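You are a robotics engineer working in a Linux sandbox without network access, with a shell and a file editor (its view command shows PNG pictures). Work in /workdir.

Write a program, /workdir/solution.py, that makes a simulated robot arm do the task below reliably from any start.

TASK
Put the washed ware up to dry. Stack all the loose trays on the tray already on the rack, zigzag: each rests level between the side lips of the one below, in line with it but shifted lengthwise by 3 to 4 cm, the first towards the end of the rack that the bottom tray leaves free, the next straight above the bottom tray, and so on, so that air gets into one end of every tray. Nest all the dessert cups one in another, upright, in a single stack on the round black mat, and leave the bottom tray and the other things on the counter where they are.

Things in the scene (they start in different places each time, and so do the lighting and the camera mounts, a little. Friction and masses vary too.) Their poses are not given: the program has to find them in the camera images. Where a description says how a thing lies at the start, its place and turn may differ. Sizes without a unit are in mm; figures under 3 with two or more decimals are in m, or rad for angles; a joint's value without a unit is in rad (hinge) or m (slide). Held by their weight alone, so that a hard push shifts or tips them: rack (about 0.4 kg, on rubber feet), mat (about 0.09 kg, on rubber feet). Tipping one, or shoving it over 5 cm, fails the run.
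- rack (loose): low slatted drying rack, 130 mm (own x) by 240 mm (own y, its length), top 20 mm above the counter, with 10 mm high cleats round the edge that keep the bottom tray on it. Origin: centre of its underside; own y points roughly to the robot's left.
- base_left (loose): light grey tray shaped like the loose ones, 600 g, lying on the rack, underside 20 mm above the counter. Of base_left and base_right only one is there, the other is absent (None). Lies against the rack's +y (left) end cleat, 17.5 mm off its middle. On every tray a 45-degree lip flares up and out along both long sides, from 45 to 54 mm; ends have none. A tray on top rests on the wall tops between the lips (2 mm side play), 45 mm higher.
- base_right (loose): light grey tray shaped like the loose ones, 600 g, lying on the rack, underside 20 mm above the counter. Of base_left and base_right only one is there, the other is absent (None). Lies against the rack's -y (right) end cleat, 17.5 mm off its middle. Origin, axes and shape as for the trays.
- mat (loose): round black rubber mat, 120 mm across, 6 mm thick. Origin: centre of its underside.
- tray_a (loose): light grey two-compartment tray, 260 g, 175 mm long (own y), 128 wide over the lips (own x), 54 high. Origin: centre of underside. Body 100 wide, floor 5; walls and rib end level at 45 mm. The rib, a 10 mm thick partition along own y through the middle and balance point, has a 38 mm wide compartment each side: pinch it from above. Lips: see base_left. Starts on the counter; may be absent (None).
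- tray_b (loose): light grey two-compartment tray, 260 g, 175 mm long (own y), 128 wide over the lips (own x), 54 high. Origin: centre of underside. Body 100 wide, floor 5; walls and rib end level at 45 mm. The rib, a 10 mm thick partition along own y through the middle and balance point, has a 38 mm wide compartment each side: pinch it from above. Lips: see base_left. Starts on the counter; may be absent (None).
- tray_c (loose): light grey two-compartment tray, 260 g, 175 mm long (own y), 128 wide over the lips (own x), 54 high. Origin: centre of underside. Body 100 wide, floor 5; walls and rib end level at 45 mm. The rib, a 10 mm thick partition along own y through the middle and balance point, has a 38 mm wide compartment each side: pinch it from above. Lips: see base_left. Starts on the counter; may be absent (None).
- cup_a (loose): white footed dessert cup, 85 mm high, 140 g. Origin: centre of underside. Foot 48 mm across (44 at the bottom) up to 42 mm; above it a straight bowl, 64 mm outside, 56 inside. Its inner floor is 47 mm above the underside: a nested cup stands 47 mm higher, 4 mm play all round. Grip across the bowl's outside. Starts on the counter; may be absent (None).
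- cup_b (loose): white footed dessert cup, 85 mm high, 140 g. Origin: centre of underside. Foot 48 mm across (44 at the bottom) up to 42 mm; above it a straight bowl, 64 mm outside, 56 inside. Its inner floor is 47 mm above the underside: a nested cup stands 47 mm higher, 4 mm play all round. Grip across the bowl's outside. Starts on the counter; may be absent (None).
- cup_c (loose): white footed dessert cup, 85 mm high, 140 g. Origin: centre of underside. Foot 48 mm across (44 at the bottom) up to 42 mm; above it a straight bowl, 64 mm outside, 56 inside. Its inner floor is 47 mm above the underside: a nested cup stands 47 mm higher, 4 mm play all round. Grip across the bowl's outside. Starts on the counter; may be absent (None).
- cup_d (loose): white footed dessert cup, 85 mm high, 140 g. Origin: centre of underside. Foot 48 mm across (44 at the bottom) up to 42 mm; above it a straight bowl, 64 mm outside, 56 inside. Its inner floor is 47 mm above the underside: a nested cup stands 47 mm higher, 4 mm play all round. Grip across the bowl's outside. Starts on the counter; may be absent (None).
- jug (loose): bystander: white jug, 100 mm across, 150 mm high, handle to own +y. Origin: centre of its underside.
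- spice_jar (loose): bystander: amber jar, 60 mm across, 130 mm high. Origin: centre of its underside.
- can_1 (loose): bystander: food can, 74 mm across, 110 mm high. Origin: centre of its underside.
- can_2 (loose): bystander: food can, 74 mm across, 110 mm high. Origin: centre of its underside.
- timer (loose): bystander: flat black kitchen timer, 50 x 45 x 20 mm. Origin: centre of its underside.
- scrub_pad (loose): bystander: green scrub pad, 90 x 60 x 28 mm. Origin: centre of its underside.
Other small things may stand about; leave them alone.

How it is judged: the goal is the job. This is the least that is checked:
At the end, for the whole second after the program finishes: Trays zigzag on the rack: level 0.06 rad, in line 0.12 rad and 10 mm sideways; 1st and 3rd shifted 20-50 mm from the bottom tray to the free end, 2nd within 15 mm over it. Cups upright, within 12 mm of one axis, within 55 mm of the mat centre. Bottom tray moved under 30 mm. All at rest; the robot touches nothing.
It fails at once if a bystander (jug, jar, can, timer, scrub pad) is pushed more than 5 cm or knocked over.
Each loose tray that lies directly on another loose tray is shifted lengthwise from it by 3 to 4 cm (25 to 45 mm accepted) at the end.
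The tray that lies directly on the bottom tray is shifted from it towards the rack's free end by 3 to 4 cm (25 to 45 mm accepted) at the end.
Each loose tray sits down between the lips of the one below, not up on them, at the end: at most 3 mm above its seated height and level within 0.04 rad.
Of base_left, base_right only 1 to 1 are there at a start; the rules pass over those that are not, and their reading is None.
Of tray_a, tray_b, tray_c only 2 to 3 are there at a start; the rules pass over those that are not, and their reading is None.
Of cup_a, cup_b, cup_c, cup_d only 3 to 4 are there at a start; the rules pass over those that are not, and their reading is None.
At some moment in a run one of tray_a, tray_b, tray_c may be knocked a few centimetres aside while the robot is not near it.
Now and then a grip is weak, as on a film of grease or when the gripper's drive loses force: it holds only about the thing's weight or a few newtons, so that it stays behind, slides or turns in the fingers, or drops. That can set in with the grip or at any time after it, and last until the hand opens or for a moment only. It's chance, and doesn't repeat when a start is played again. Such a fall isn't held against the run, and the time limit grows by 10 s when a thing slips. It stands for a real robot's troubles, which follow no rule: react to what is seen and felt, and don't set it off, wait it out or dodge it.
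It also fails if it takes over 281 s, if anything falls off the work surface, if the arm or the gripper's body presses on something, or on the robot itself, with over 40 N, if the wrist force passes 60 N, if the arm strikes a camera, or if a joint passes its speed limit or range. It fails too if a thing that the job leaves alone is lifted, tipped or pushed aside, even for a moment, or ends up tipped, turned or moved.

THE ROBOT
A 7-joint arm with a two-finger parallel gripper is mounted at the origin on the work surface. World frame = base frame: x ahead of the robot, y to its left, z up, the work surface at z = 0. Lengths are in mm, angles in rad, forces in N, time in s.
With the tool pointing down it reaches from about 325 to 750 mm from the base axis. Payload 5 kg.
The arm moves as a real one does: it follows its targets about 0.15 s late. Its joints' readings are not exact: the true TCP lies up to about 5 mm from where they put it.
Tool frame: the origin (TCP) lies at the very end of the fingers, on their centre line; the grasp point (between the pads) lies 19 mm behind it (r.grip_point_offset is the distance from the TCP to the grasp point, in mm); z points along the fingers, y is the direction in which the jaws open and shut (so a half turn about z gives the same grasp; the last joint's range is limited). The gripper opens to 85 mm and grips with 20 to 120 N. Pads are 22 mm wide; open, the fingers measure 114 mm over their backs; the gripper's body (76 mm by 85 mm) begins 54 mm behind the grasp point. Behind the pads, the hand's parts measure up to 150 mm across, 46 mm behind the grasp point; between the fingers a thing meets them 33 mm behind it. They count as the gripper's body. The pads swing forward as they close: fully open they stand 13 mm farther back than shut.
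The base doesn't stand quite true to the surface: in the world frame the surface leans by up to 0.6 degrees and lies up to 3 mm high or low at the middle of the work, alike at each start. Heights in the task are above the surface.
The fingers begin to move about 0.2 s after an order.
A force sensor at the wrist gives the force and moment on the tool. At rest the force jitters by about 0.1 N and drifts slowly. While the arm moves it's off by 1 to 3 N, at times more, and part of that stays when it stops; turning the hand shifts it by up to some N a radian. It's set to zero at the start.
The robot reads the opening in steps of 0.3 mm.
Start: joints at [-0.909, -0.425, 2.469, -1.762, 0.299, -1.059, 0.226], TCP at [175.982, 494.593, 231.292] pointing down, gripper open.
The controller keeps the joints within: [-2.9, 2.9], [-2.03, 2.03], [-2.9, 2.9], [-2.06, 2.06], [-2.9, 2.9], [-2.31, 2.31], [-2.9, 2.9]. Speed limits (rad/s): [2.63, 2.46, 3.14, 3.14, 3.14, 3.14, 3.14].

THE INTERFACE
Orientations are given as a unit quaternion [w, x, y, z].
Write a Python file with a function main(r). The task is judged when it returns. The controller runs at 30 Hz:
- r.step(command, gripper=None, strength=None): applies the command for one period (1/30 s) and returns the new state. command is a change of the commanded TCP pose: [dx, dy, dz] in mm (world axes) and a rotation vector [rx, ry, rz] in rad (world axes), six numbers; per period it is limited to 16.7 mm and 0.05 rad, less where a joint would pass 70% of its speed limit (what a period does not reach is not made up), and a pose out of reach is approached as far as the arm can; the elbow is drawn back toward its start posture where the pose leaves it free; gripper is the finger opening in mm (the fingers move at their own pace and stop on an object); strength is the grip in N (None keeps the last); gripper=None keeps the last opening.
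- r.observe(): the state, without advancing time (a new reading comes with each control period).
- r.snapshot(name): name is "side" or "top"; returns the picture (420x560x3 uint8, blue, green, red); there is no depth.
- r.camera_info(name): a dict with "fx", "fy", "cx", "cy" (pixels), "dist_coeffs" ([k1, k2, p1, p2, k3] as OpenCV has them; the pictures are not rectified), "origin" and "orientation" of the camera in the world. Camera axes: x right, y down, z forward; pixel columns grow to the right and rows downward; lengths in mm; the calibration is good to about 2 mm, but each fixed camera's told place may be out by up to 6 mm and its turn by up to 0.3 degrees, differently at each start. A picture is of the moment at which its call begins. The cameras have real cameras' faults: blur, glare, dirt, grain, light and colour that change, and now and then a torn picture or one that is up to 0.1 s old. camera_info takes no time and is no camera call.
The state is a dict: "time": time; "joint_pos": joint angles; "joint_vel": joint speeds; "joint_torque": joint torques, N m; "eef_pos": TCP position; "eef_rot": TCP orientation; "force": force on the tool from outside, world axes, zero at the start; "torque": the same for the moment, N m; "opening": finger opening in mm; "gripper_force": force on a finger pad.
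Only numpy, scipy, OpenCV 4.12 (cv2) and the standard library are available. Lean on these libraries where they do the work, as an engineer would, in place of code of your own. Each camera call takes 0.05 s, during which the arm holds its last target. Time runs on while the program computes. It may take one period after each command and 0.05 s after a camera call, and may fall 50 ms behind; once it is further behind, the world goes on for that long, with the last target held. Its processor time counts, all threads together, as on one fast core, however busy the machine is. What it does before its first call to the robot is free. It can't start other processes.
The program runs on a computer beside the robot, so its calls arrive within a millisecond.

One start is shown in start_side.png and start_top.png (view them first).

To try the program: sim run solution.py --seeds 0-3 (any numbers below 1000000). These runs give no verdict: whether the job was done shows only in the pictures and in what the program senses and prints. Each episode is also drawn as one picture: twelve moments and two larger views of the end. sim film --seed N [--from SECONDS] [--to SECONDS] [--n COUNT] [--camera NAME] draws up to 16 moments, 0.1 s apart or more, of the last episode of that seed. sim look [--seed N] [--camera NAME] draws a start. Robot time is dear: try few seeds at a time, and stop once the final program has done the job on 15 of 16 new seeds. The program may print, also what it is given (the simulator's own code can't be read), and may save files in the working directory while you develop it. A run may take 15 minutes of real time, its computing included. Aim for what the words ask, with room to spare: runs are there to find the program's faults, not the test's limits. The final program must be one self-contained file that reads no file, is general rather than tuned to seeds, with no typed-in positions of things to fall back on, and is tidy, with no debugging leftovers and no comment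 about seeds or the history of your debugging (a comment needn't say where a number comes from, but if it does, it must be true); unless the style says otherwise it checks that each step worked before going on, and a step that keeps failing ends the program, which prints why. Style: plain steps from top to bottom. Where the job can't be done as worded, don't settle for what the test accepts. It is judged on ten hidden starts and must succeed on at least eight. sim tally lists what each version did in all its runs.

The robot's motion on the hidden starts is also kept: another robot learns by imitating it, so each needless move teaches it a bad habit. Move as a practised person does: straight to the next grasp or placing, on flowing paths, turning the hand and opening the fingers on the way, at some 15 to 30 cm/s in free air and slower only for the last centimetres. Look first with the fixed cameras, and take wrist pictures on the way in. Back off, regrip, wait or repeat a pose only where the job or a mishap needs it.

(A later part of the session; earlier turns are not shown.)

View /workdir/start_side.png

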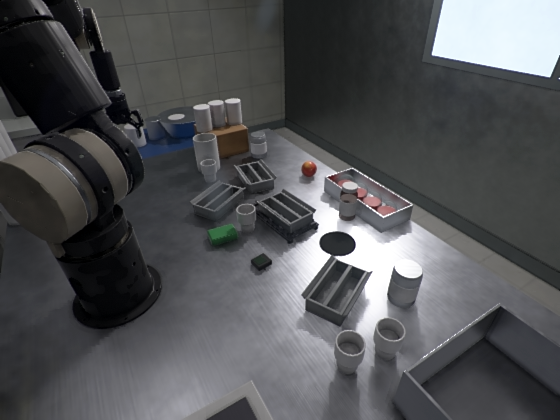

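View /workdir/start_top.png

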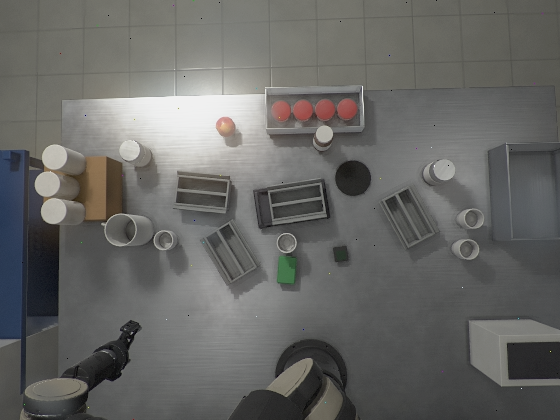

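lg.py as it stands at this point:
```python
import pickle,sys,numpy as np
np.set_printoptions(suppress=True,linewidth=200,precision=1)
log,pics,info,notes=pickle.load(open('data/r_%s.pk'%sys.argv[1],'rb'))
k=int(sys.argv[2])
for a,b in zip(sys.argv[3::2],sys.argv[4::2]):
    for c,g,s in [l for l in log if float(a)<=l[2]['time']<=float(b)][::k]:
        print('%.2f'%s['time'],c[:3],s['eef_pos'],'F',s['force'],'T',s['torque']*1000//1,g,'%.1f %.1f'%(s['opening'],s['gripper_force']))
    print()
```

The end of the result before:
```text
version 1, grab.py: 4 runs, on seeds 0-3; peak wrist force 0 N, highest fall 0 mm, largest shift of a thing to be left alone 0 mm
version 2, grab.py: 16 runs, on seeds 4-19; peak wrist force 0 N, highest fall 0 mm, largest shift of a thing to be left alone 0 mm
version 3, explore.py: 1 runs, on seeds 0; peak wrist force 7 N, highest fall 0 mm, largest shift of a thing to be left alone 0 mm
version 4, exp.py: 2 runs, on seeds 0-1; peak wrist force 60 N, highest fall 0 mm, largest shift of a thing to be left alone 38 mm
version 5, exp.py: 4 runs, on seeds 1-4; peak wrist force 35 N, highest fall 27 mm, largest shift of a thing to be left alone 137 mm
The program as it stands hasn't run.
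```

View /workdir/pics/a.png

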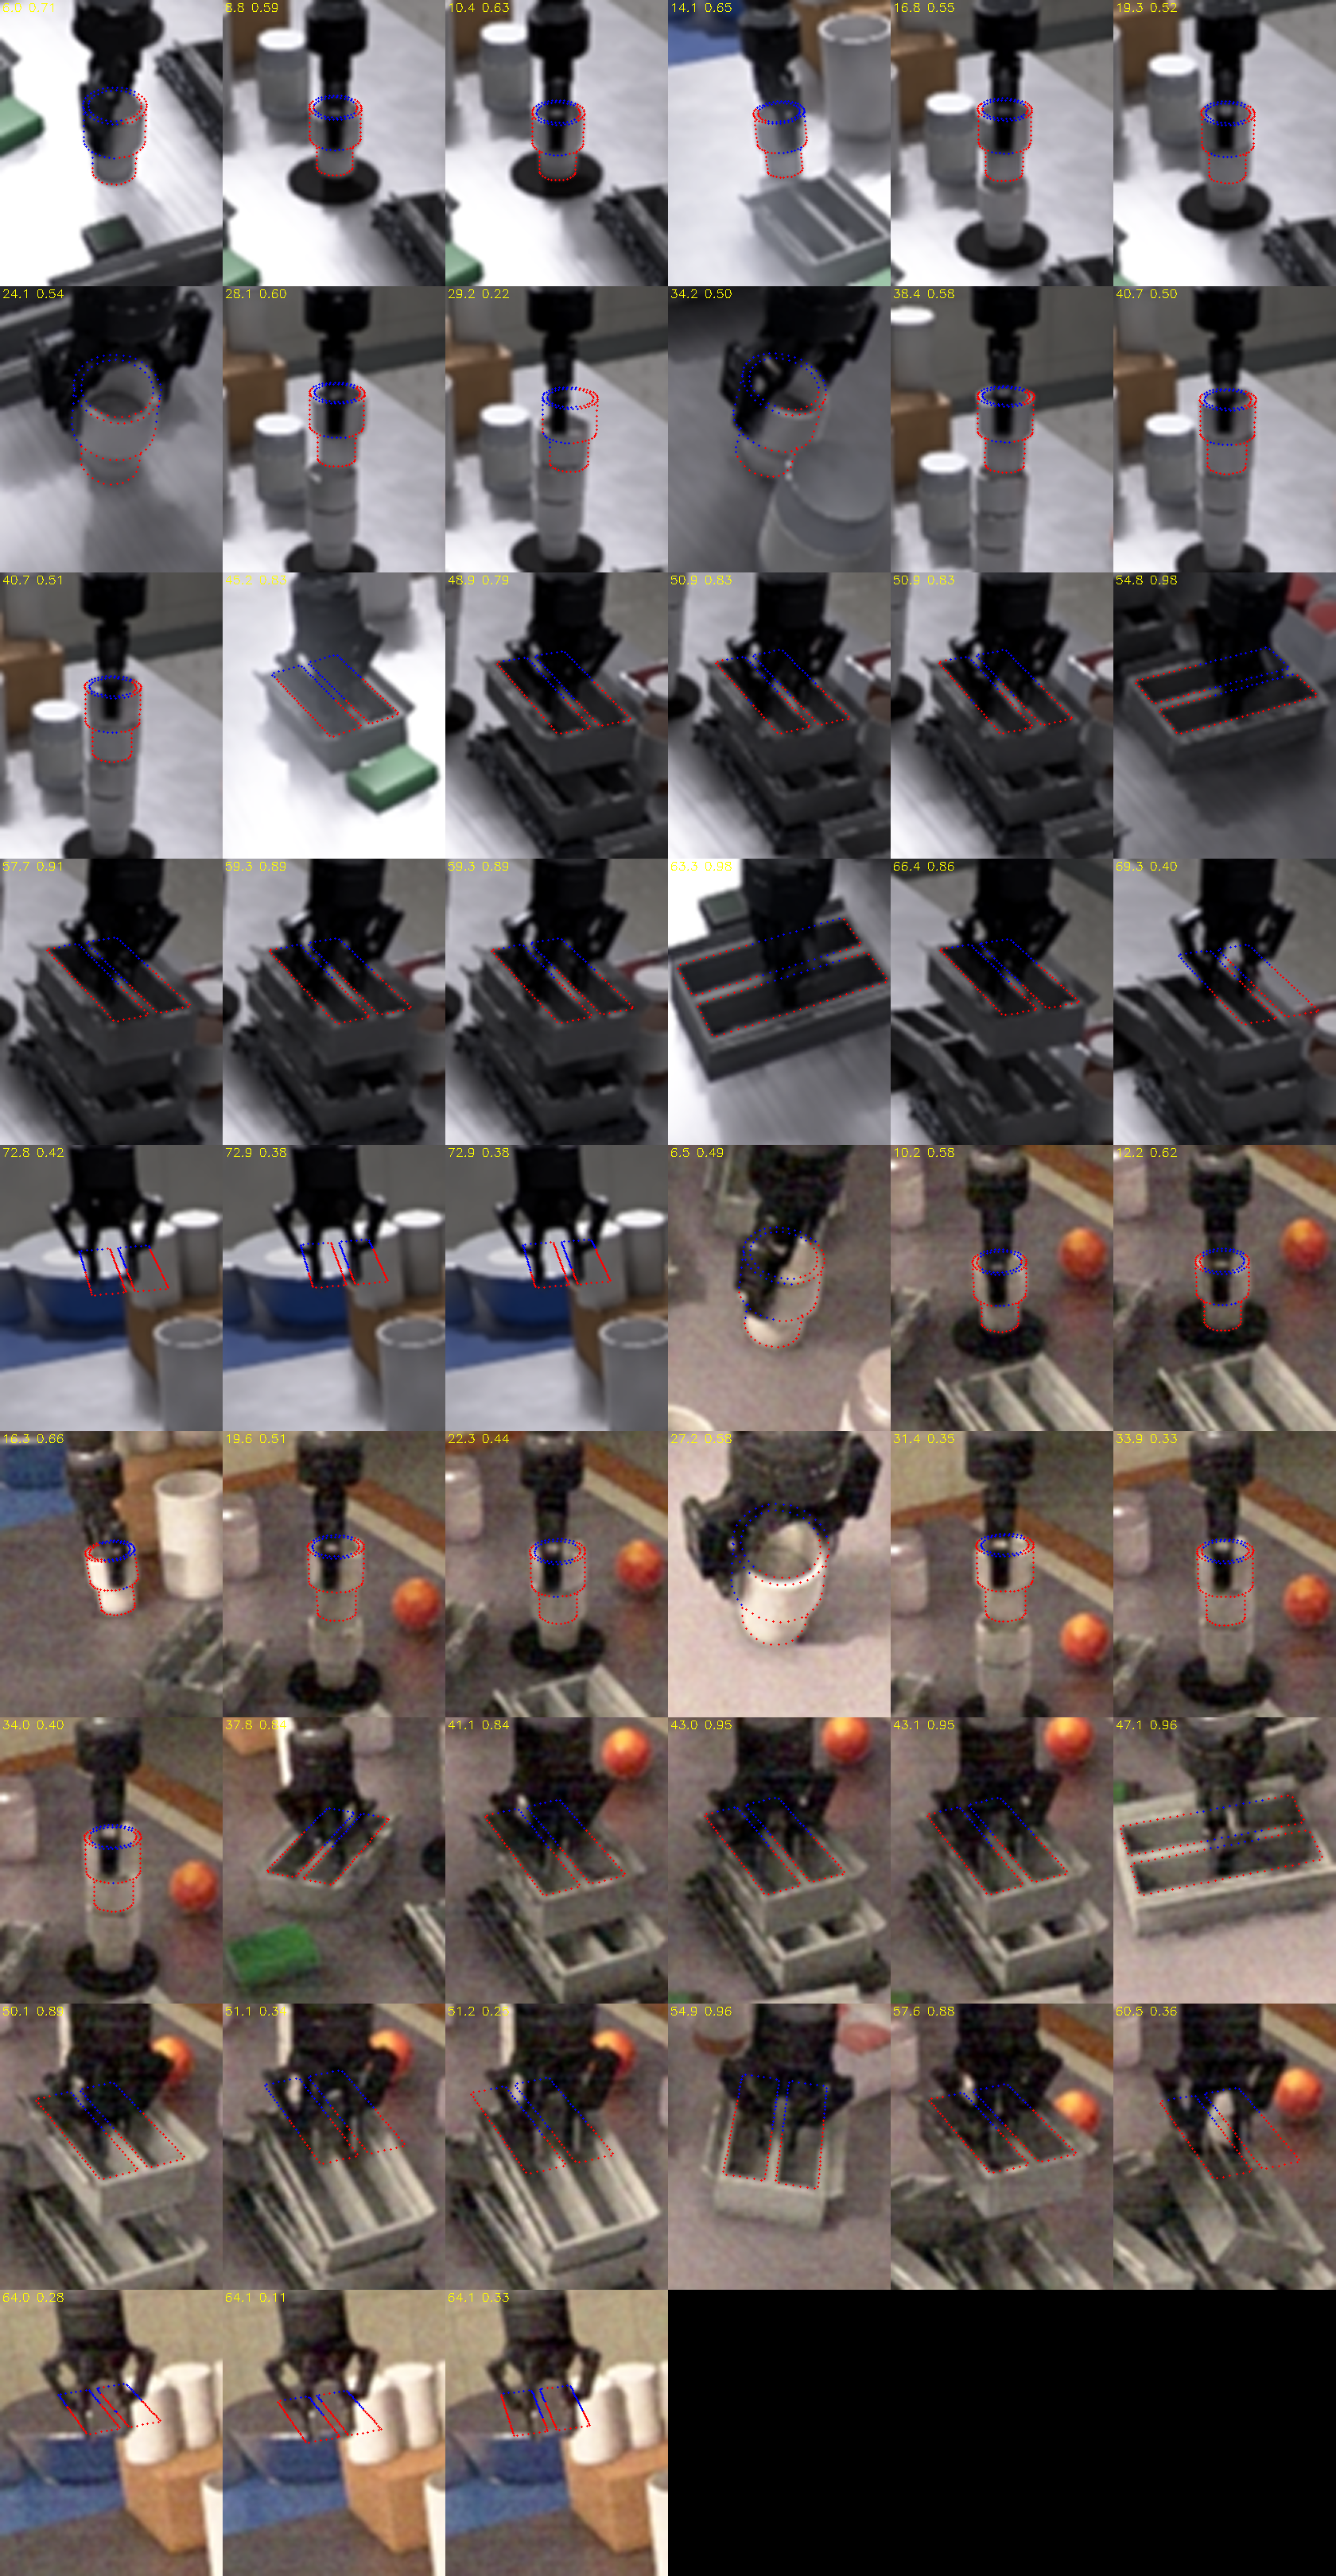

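```bash
cd /workdir; sim film --seed 3 --from 40 --to 44.5 --n 16 --camera side; sim film --seed 4 --from 43 --to 47.5 --n 16 --camera side;  sim film --seed 1 --from 40 --to 46 --n 16 --camera side; python3 lg.py 138273 3 40 42.5
```

```text
picture: /workdir/pics/part_0_3.png
picture: /workdir/pics/part_1_4.png
picture: /workdir/pics/part_2_1.png
40.12 [0.  0.  0.2] [600.4  97.4  87. ] F [-0.3 -0.2 -0.1] T [ 4. -4.  8.] 33 32.9 0.0
40.23 [0.  0.  0.5] [600.6  97.4  87.3] F [ 0.   0.3 -0.1] T [ 1.  0. 10.] 33 32.9 0.0
40.33 [ 0.  -0.   1.4] [600.7  97.7  87.8] F [-0.1  0.3 -0.4] T [-6.  2. -4.] 33 32.9 0.0
40.42 [ 0.  -0.   3.1] [600.2  97.8  89.7] F [-0.2 -0.  -0.8] T [-16.   3.   4.] 33 32.9 0.0
40.52 [ 0.1 -0.1  5. ] [599.8  98.5  95.3] F [-0.5 -0.2 -0.6] T [-14.  -1.  -3.] 33 32.9 0.0
40.62 [-0.1 -0.6  5.4] [599.9  98.6 106.4] F [-0.9  0.2 -0.8] T [-2. -2.  4.] 33 32.9 0.0
40.73 [-0.2 -2.   3.8] [600.9  97.2 122.5] F [ 0.3 -0.1 -0.3] T [9. 8. 1.] 33 32.9 0.0
40.83 [-0.3 -4.1  1.7] [602.   93.6 138.6] F [0.2 0.7 1. ] T [29. -3. -4.] 33 32.9 0.0
40.92 [-0.5 -6.3  0.4] [601.8  85.5 148.8] F [ 0.2  0.9 -0.1] T [31. 25. -1.] 33 32.9 0.0
41.02 [-0.6 -8.2  0. ] [600.3  71.1 152.4] F [-0.2  1.1  0.6] T [42. -2.  1.] 33 32.9 0.0
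41.12 [-0.7 -9.4  0. ] [597.7  50.5 151.7] F [-0.5  1.   0.2] T [34. -4. -2.] 33 32.9 0.0
41.23 [-0.7 -9.6 -0. ] [595.5  24.6 151.2] F [ 1.2 -0.   0.6] T [23. -2.  8.] 33 32.9 0.0
41.33 [-0.7 -9.5 -0.8] [593.5  -4.3 151.6] F [ 0.2 -0.3  0.7] T [-13.   5.   5.] 33 32.9 0.0
41.42 [-0.7 -9.2 -2.7] [591.8 -33.9 151.7] F [-1.3 -2.5 -0.7] T [-13.   0.  -1.] 33 32.9 0.0
41.52 [-0.7 -9.  -4.1] [590.  -62.7 148.5] F [-1.1  0.5  0.2] T [-4.  1.  4.] 33 32.9 0.0
41.62 [-0.6 -8.3 -4.1] [588.  -90.5 140.3] F [ 0.1 -1.1  0.4] T [-11.  -1.   5.] 33 32.9 0.0
41.73 [-0.5 -6.8 -3.6] [ 584.7 -116.7  127.5] F [-0.4 -1.9 -1.4] T [-25.   0.   5.] 33 32.9 0.0
41.83 [-0.4 -4.7 -3.5] [ 581.8 -139.7  114.3] F [ 0.  -1.2 -0.5] T [-36.   2. -10.] 33 32.9 0.0
41.92 [-0.2 -2.3 -3.7] [ 579.8 -158.1  102.4] F [ 0.7 -1.3  0.2] T [-45.  -7.  -7.] 33 32.9 0.0
42.02 [-0.1 -0.8 -3.3] [ 578.8 -170.4   91.5] F [ 0.1 -0.6 -0.3] T [-43.  12.  -7.] 33 32.9 0.0
42.12 [-0.  -0.2 -2.5] [ 579.4 -176.    81.4] F [0.4 0.1 0.3] T [-49. -12.  -2.] 33 32.9 0.0
42.23 [ 0.  -0.  -1.8] [ 579.5 -176.3   72. ] F [ 0.1 -0.5 -1. ] T [-9.  3. -4.] 33 32.9 0.0
42.33 [ 0.  -0.  -1.5] [ 579.7 -176.    64.7] F [ 0.1  0.4 -0.2] T [-2.  0.  3.] 33 32.9 0.0
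42.42 [-0.  -0.1 -1.7] [ 580.  -175.9   59.6] F [ 0.3  0.3 -0.4] T [-3. -2.  6.] 33 32.9 0.0
```

View /workdir/pics/part_0_3.png

View /workdir/pics/part_1_4.png

View /workdir/pics/part_2_1.png

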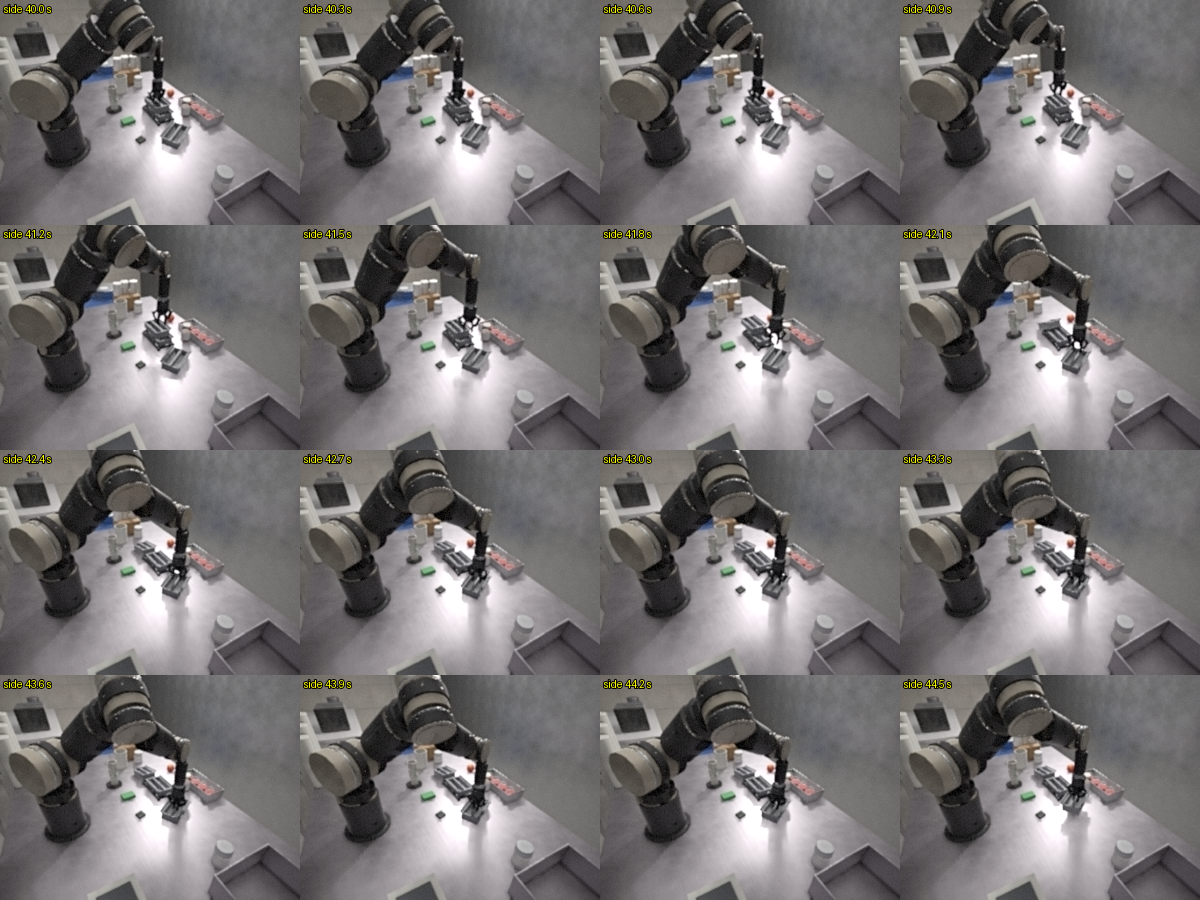

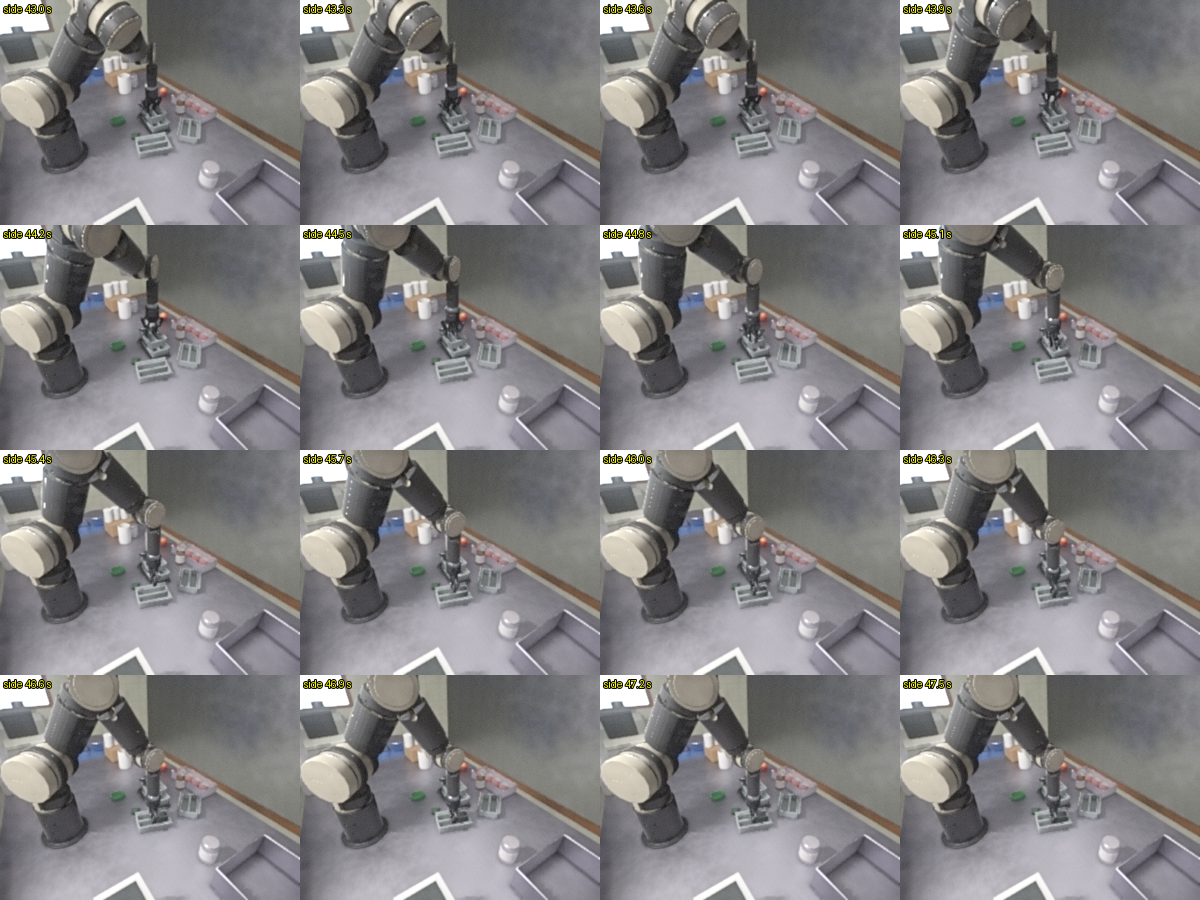

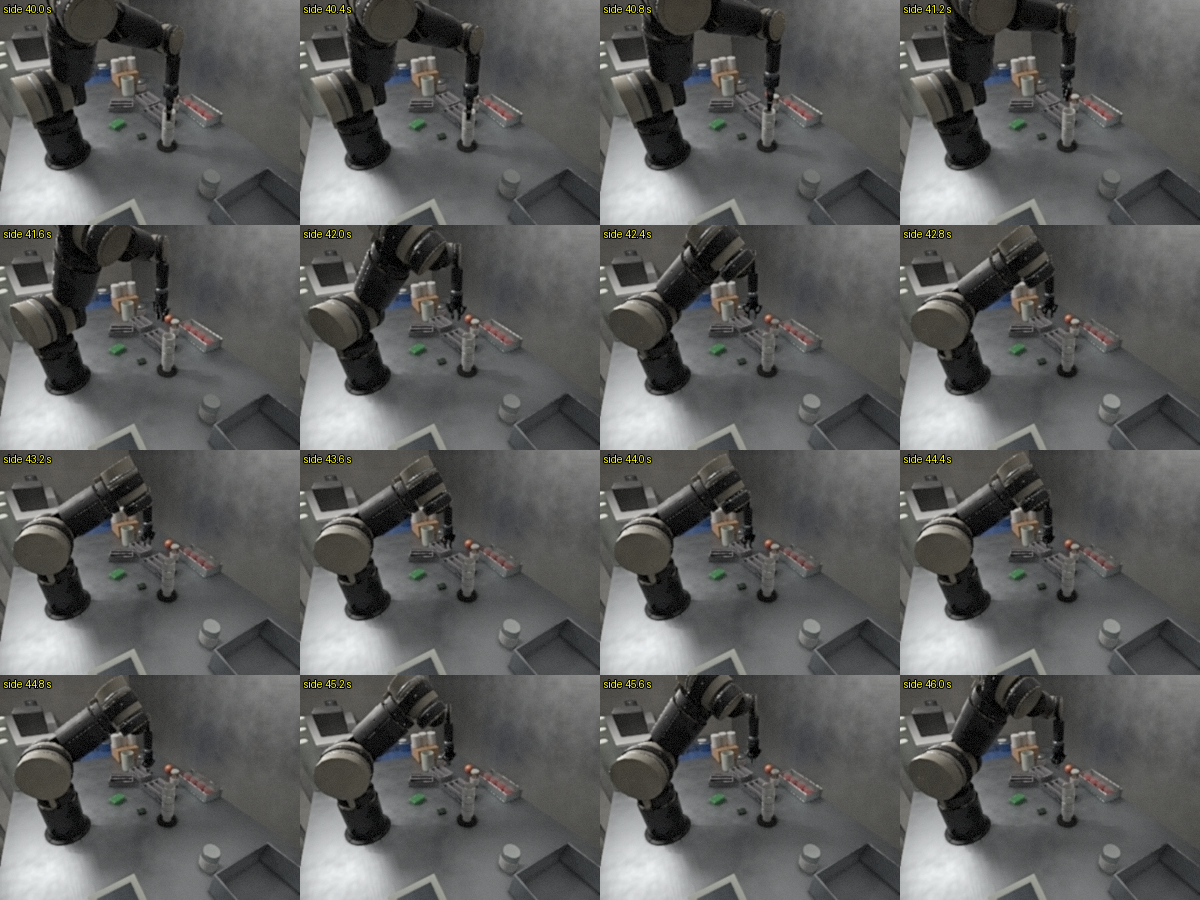

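```bash
cd /workdir; sim film --seed 2 --from 60.6 --to 63.6 --n 16 --camera side; sim film --seed 4 --from 44.5 --to 50.5 --n 16 --camera top; sim film --seed 1 --from 39.5 --to 44 --n 16 --camera top; cat > spikes.py <<'E'
import pickle,sys,numpy as np
np.set_printoptions(suppress=True,linewidth=200,precision=1)
for tag in sys.argv[1:]:
    log,pics,info,notes=pickle.load(open('data/r_%s.pk'%tag,'rb'));last=-9;print(tag,end=': ')
    F=np.array([s['force'] for _,_,s in log]);Tq=np.array([s['torque'] for _,_,s in log])
    for i,(c,g,s) in enumerate(log):
        if (np.linalg.norm(F[i])>6 or np.linalg.norm(Tq[i])>.22) and s['time']-last>.7:
            last=s['time'];print('%.1f:%.0fN/%.2f(v%.0f)'%(last,np.linalg.norm(F[i:i+20],axis=1).max(),np.linalg.norm(Tq[i:i+20],axis=1).max(),np.linalg.norm(s['eef_pos']-log[i-2][2]['eef_pos'])*15),end=' ')
    print()
E
python3 spikes.py 134839 134970 138273 137231
```

View /workdir/pics/part_3_2.png

View /workdir/pics/part_4_4.png

View /workdir/pics/part_5_1.png

```text
picture: /workdir/pics/part_3_2.png
picture: /workdir/pics/part_4_4.png
picture: /workdir/pics/part_5_1.png
134839: 6.0:24N/0.96(v6) 10.2:35N/1.79(v5) 13.6:20N/0.67(v9) 18.3:23N/0.70(v5) 22.3:14N/0.61(v10) 27.4:24N/0.83(v6) 33.0:26N/0.85(v10) 39.5:22N/0.53(v5) 43.6:40N/1.70(v52) 50.5:22N/1.22(v6) 55.3:8N/0.29(v4) 
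134970: 5.9:20N/0.55(v6) 10.0:29N/1.35(v7) 14.0:16N/0.54(v4) 18.8:23N/1.08(v6) 23.9:18N/0.48(v7) 28.7:6N/0.24(v67) 34.1:13N/0.36(v10) 40.2:23N/0.35(v5) 45.1:32N/1.99(v9) 50.4:5N/0.40(v5) 54.7:10N/1.08(v6) 58.9:2N/0.45(v2) 63.2:27N/1.64(v7) 64.8:3N/0.32(v290) 
138273: 6.1:17N/1.13(v5) 10.7:29N/1.36(v6) 14.3:28N/0.77(v9) 18.8:31N/0.40(v6) 24.4:24N/0.81(v12) 31.1:32N/0.46(v5) 35.2:7N/0.66(v9) 39.5:3N/0.43(v4) 43.6:12N/0.93(v5) 
137231: 6.4:13N/0.55(v7) 11.8:21N/1.45(v4) 16.5:6N/0.27(v2) 21.8:20N/1.09(v5) 27.1:20N/0.53(v7) 33.5:25N/0.60(v5) 37.6:22N/1.16(v7) 42.6:6N/0.56(v7) 47.0:25N/0.81(v7) 48.3:4N/0.56(v147) 50.6:3N/0.54(v43) 54.8:16N/1.73(v7) 56.0:6N/0.69(v291) 60.4:3N/1.10(v1)
```

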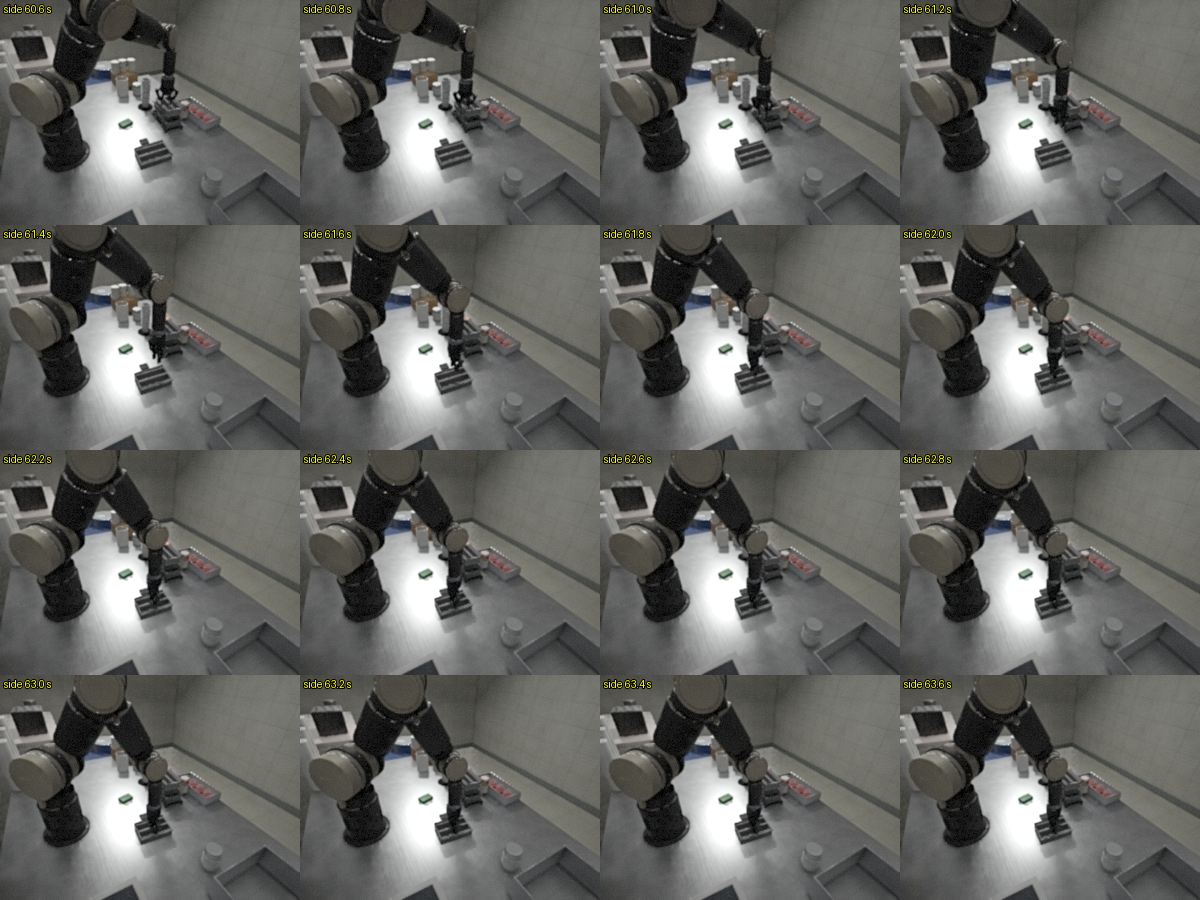

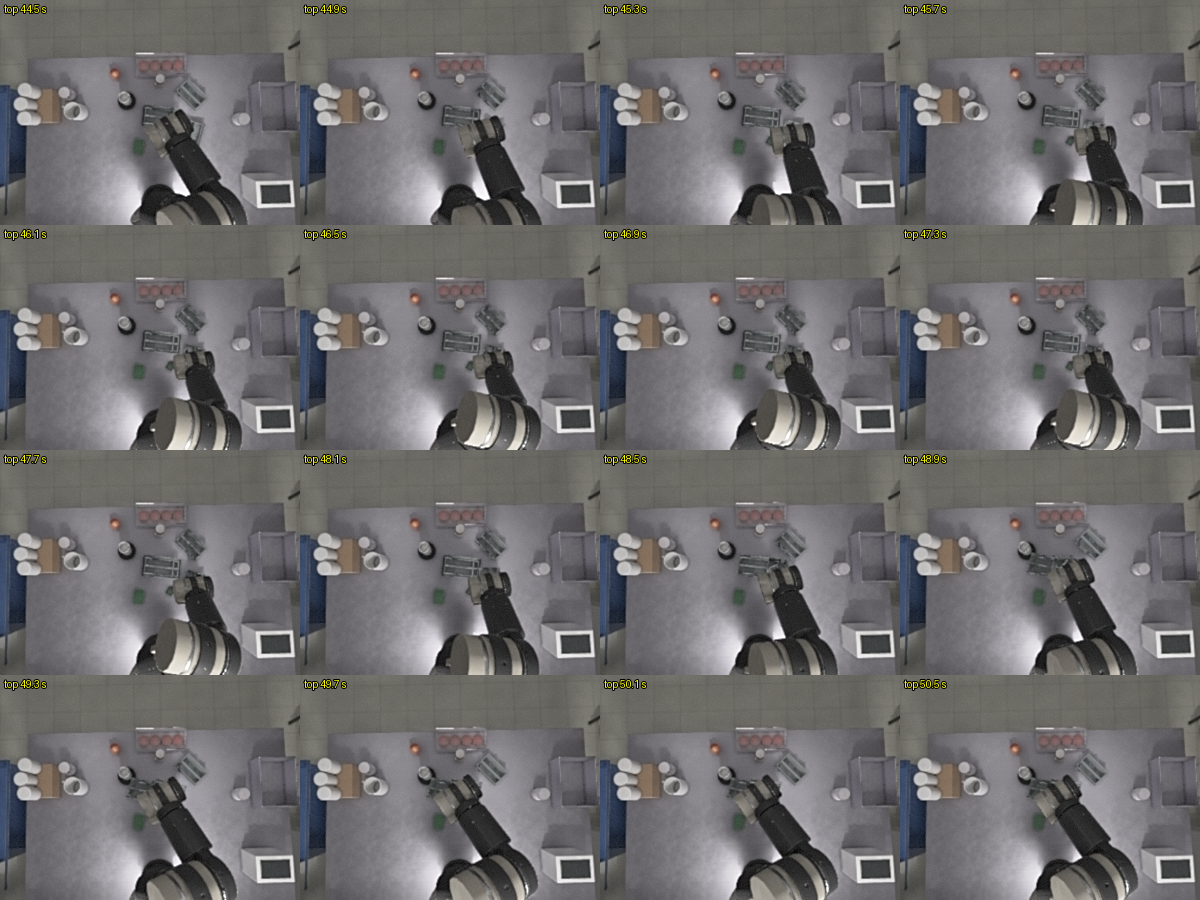

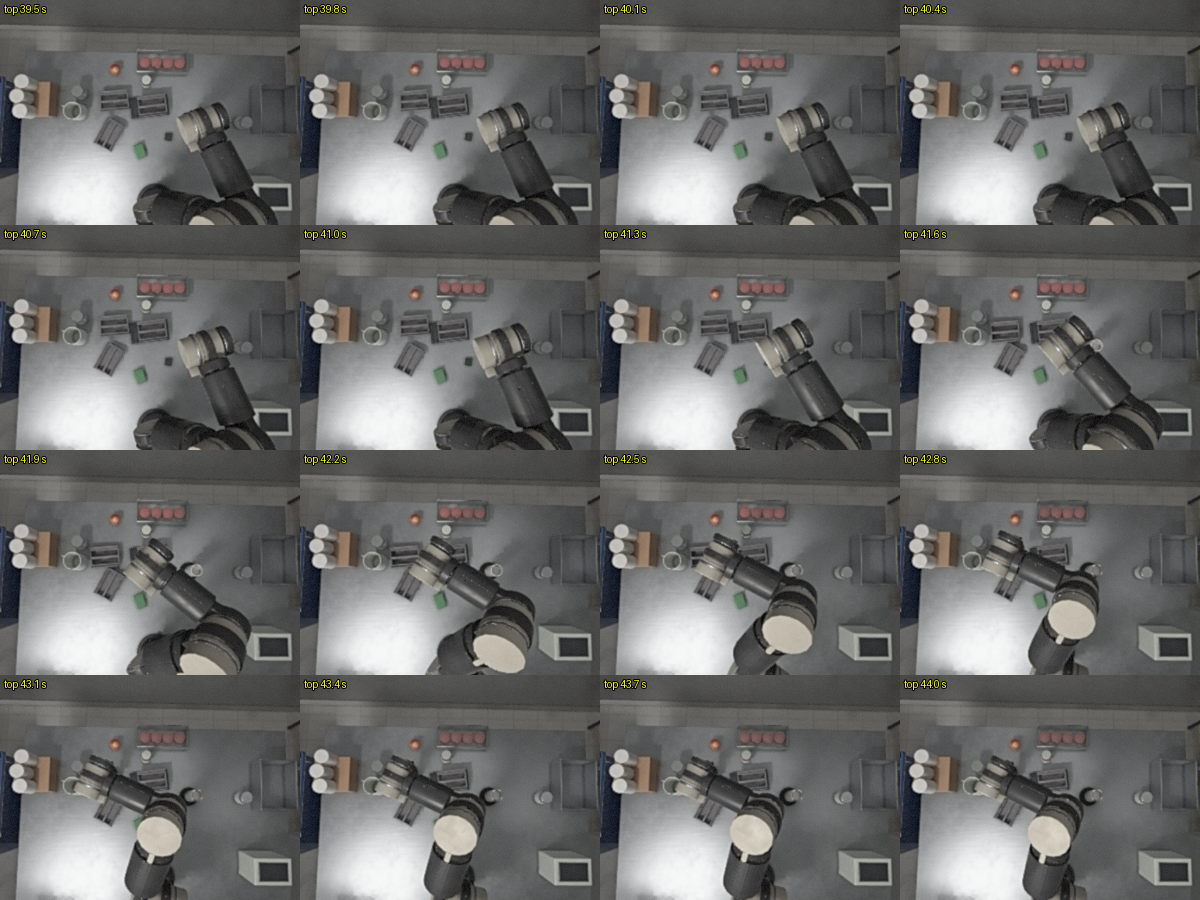

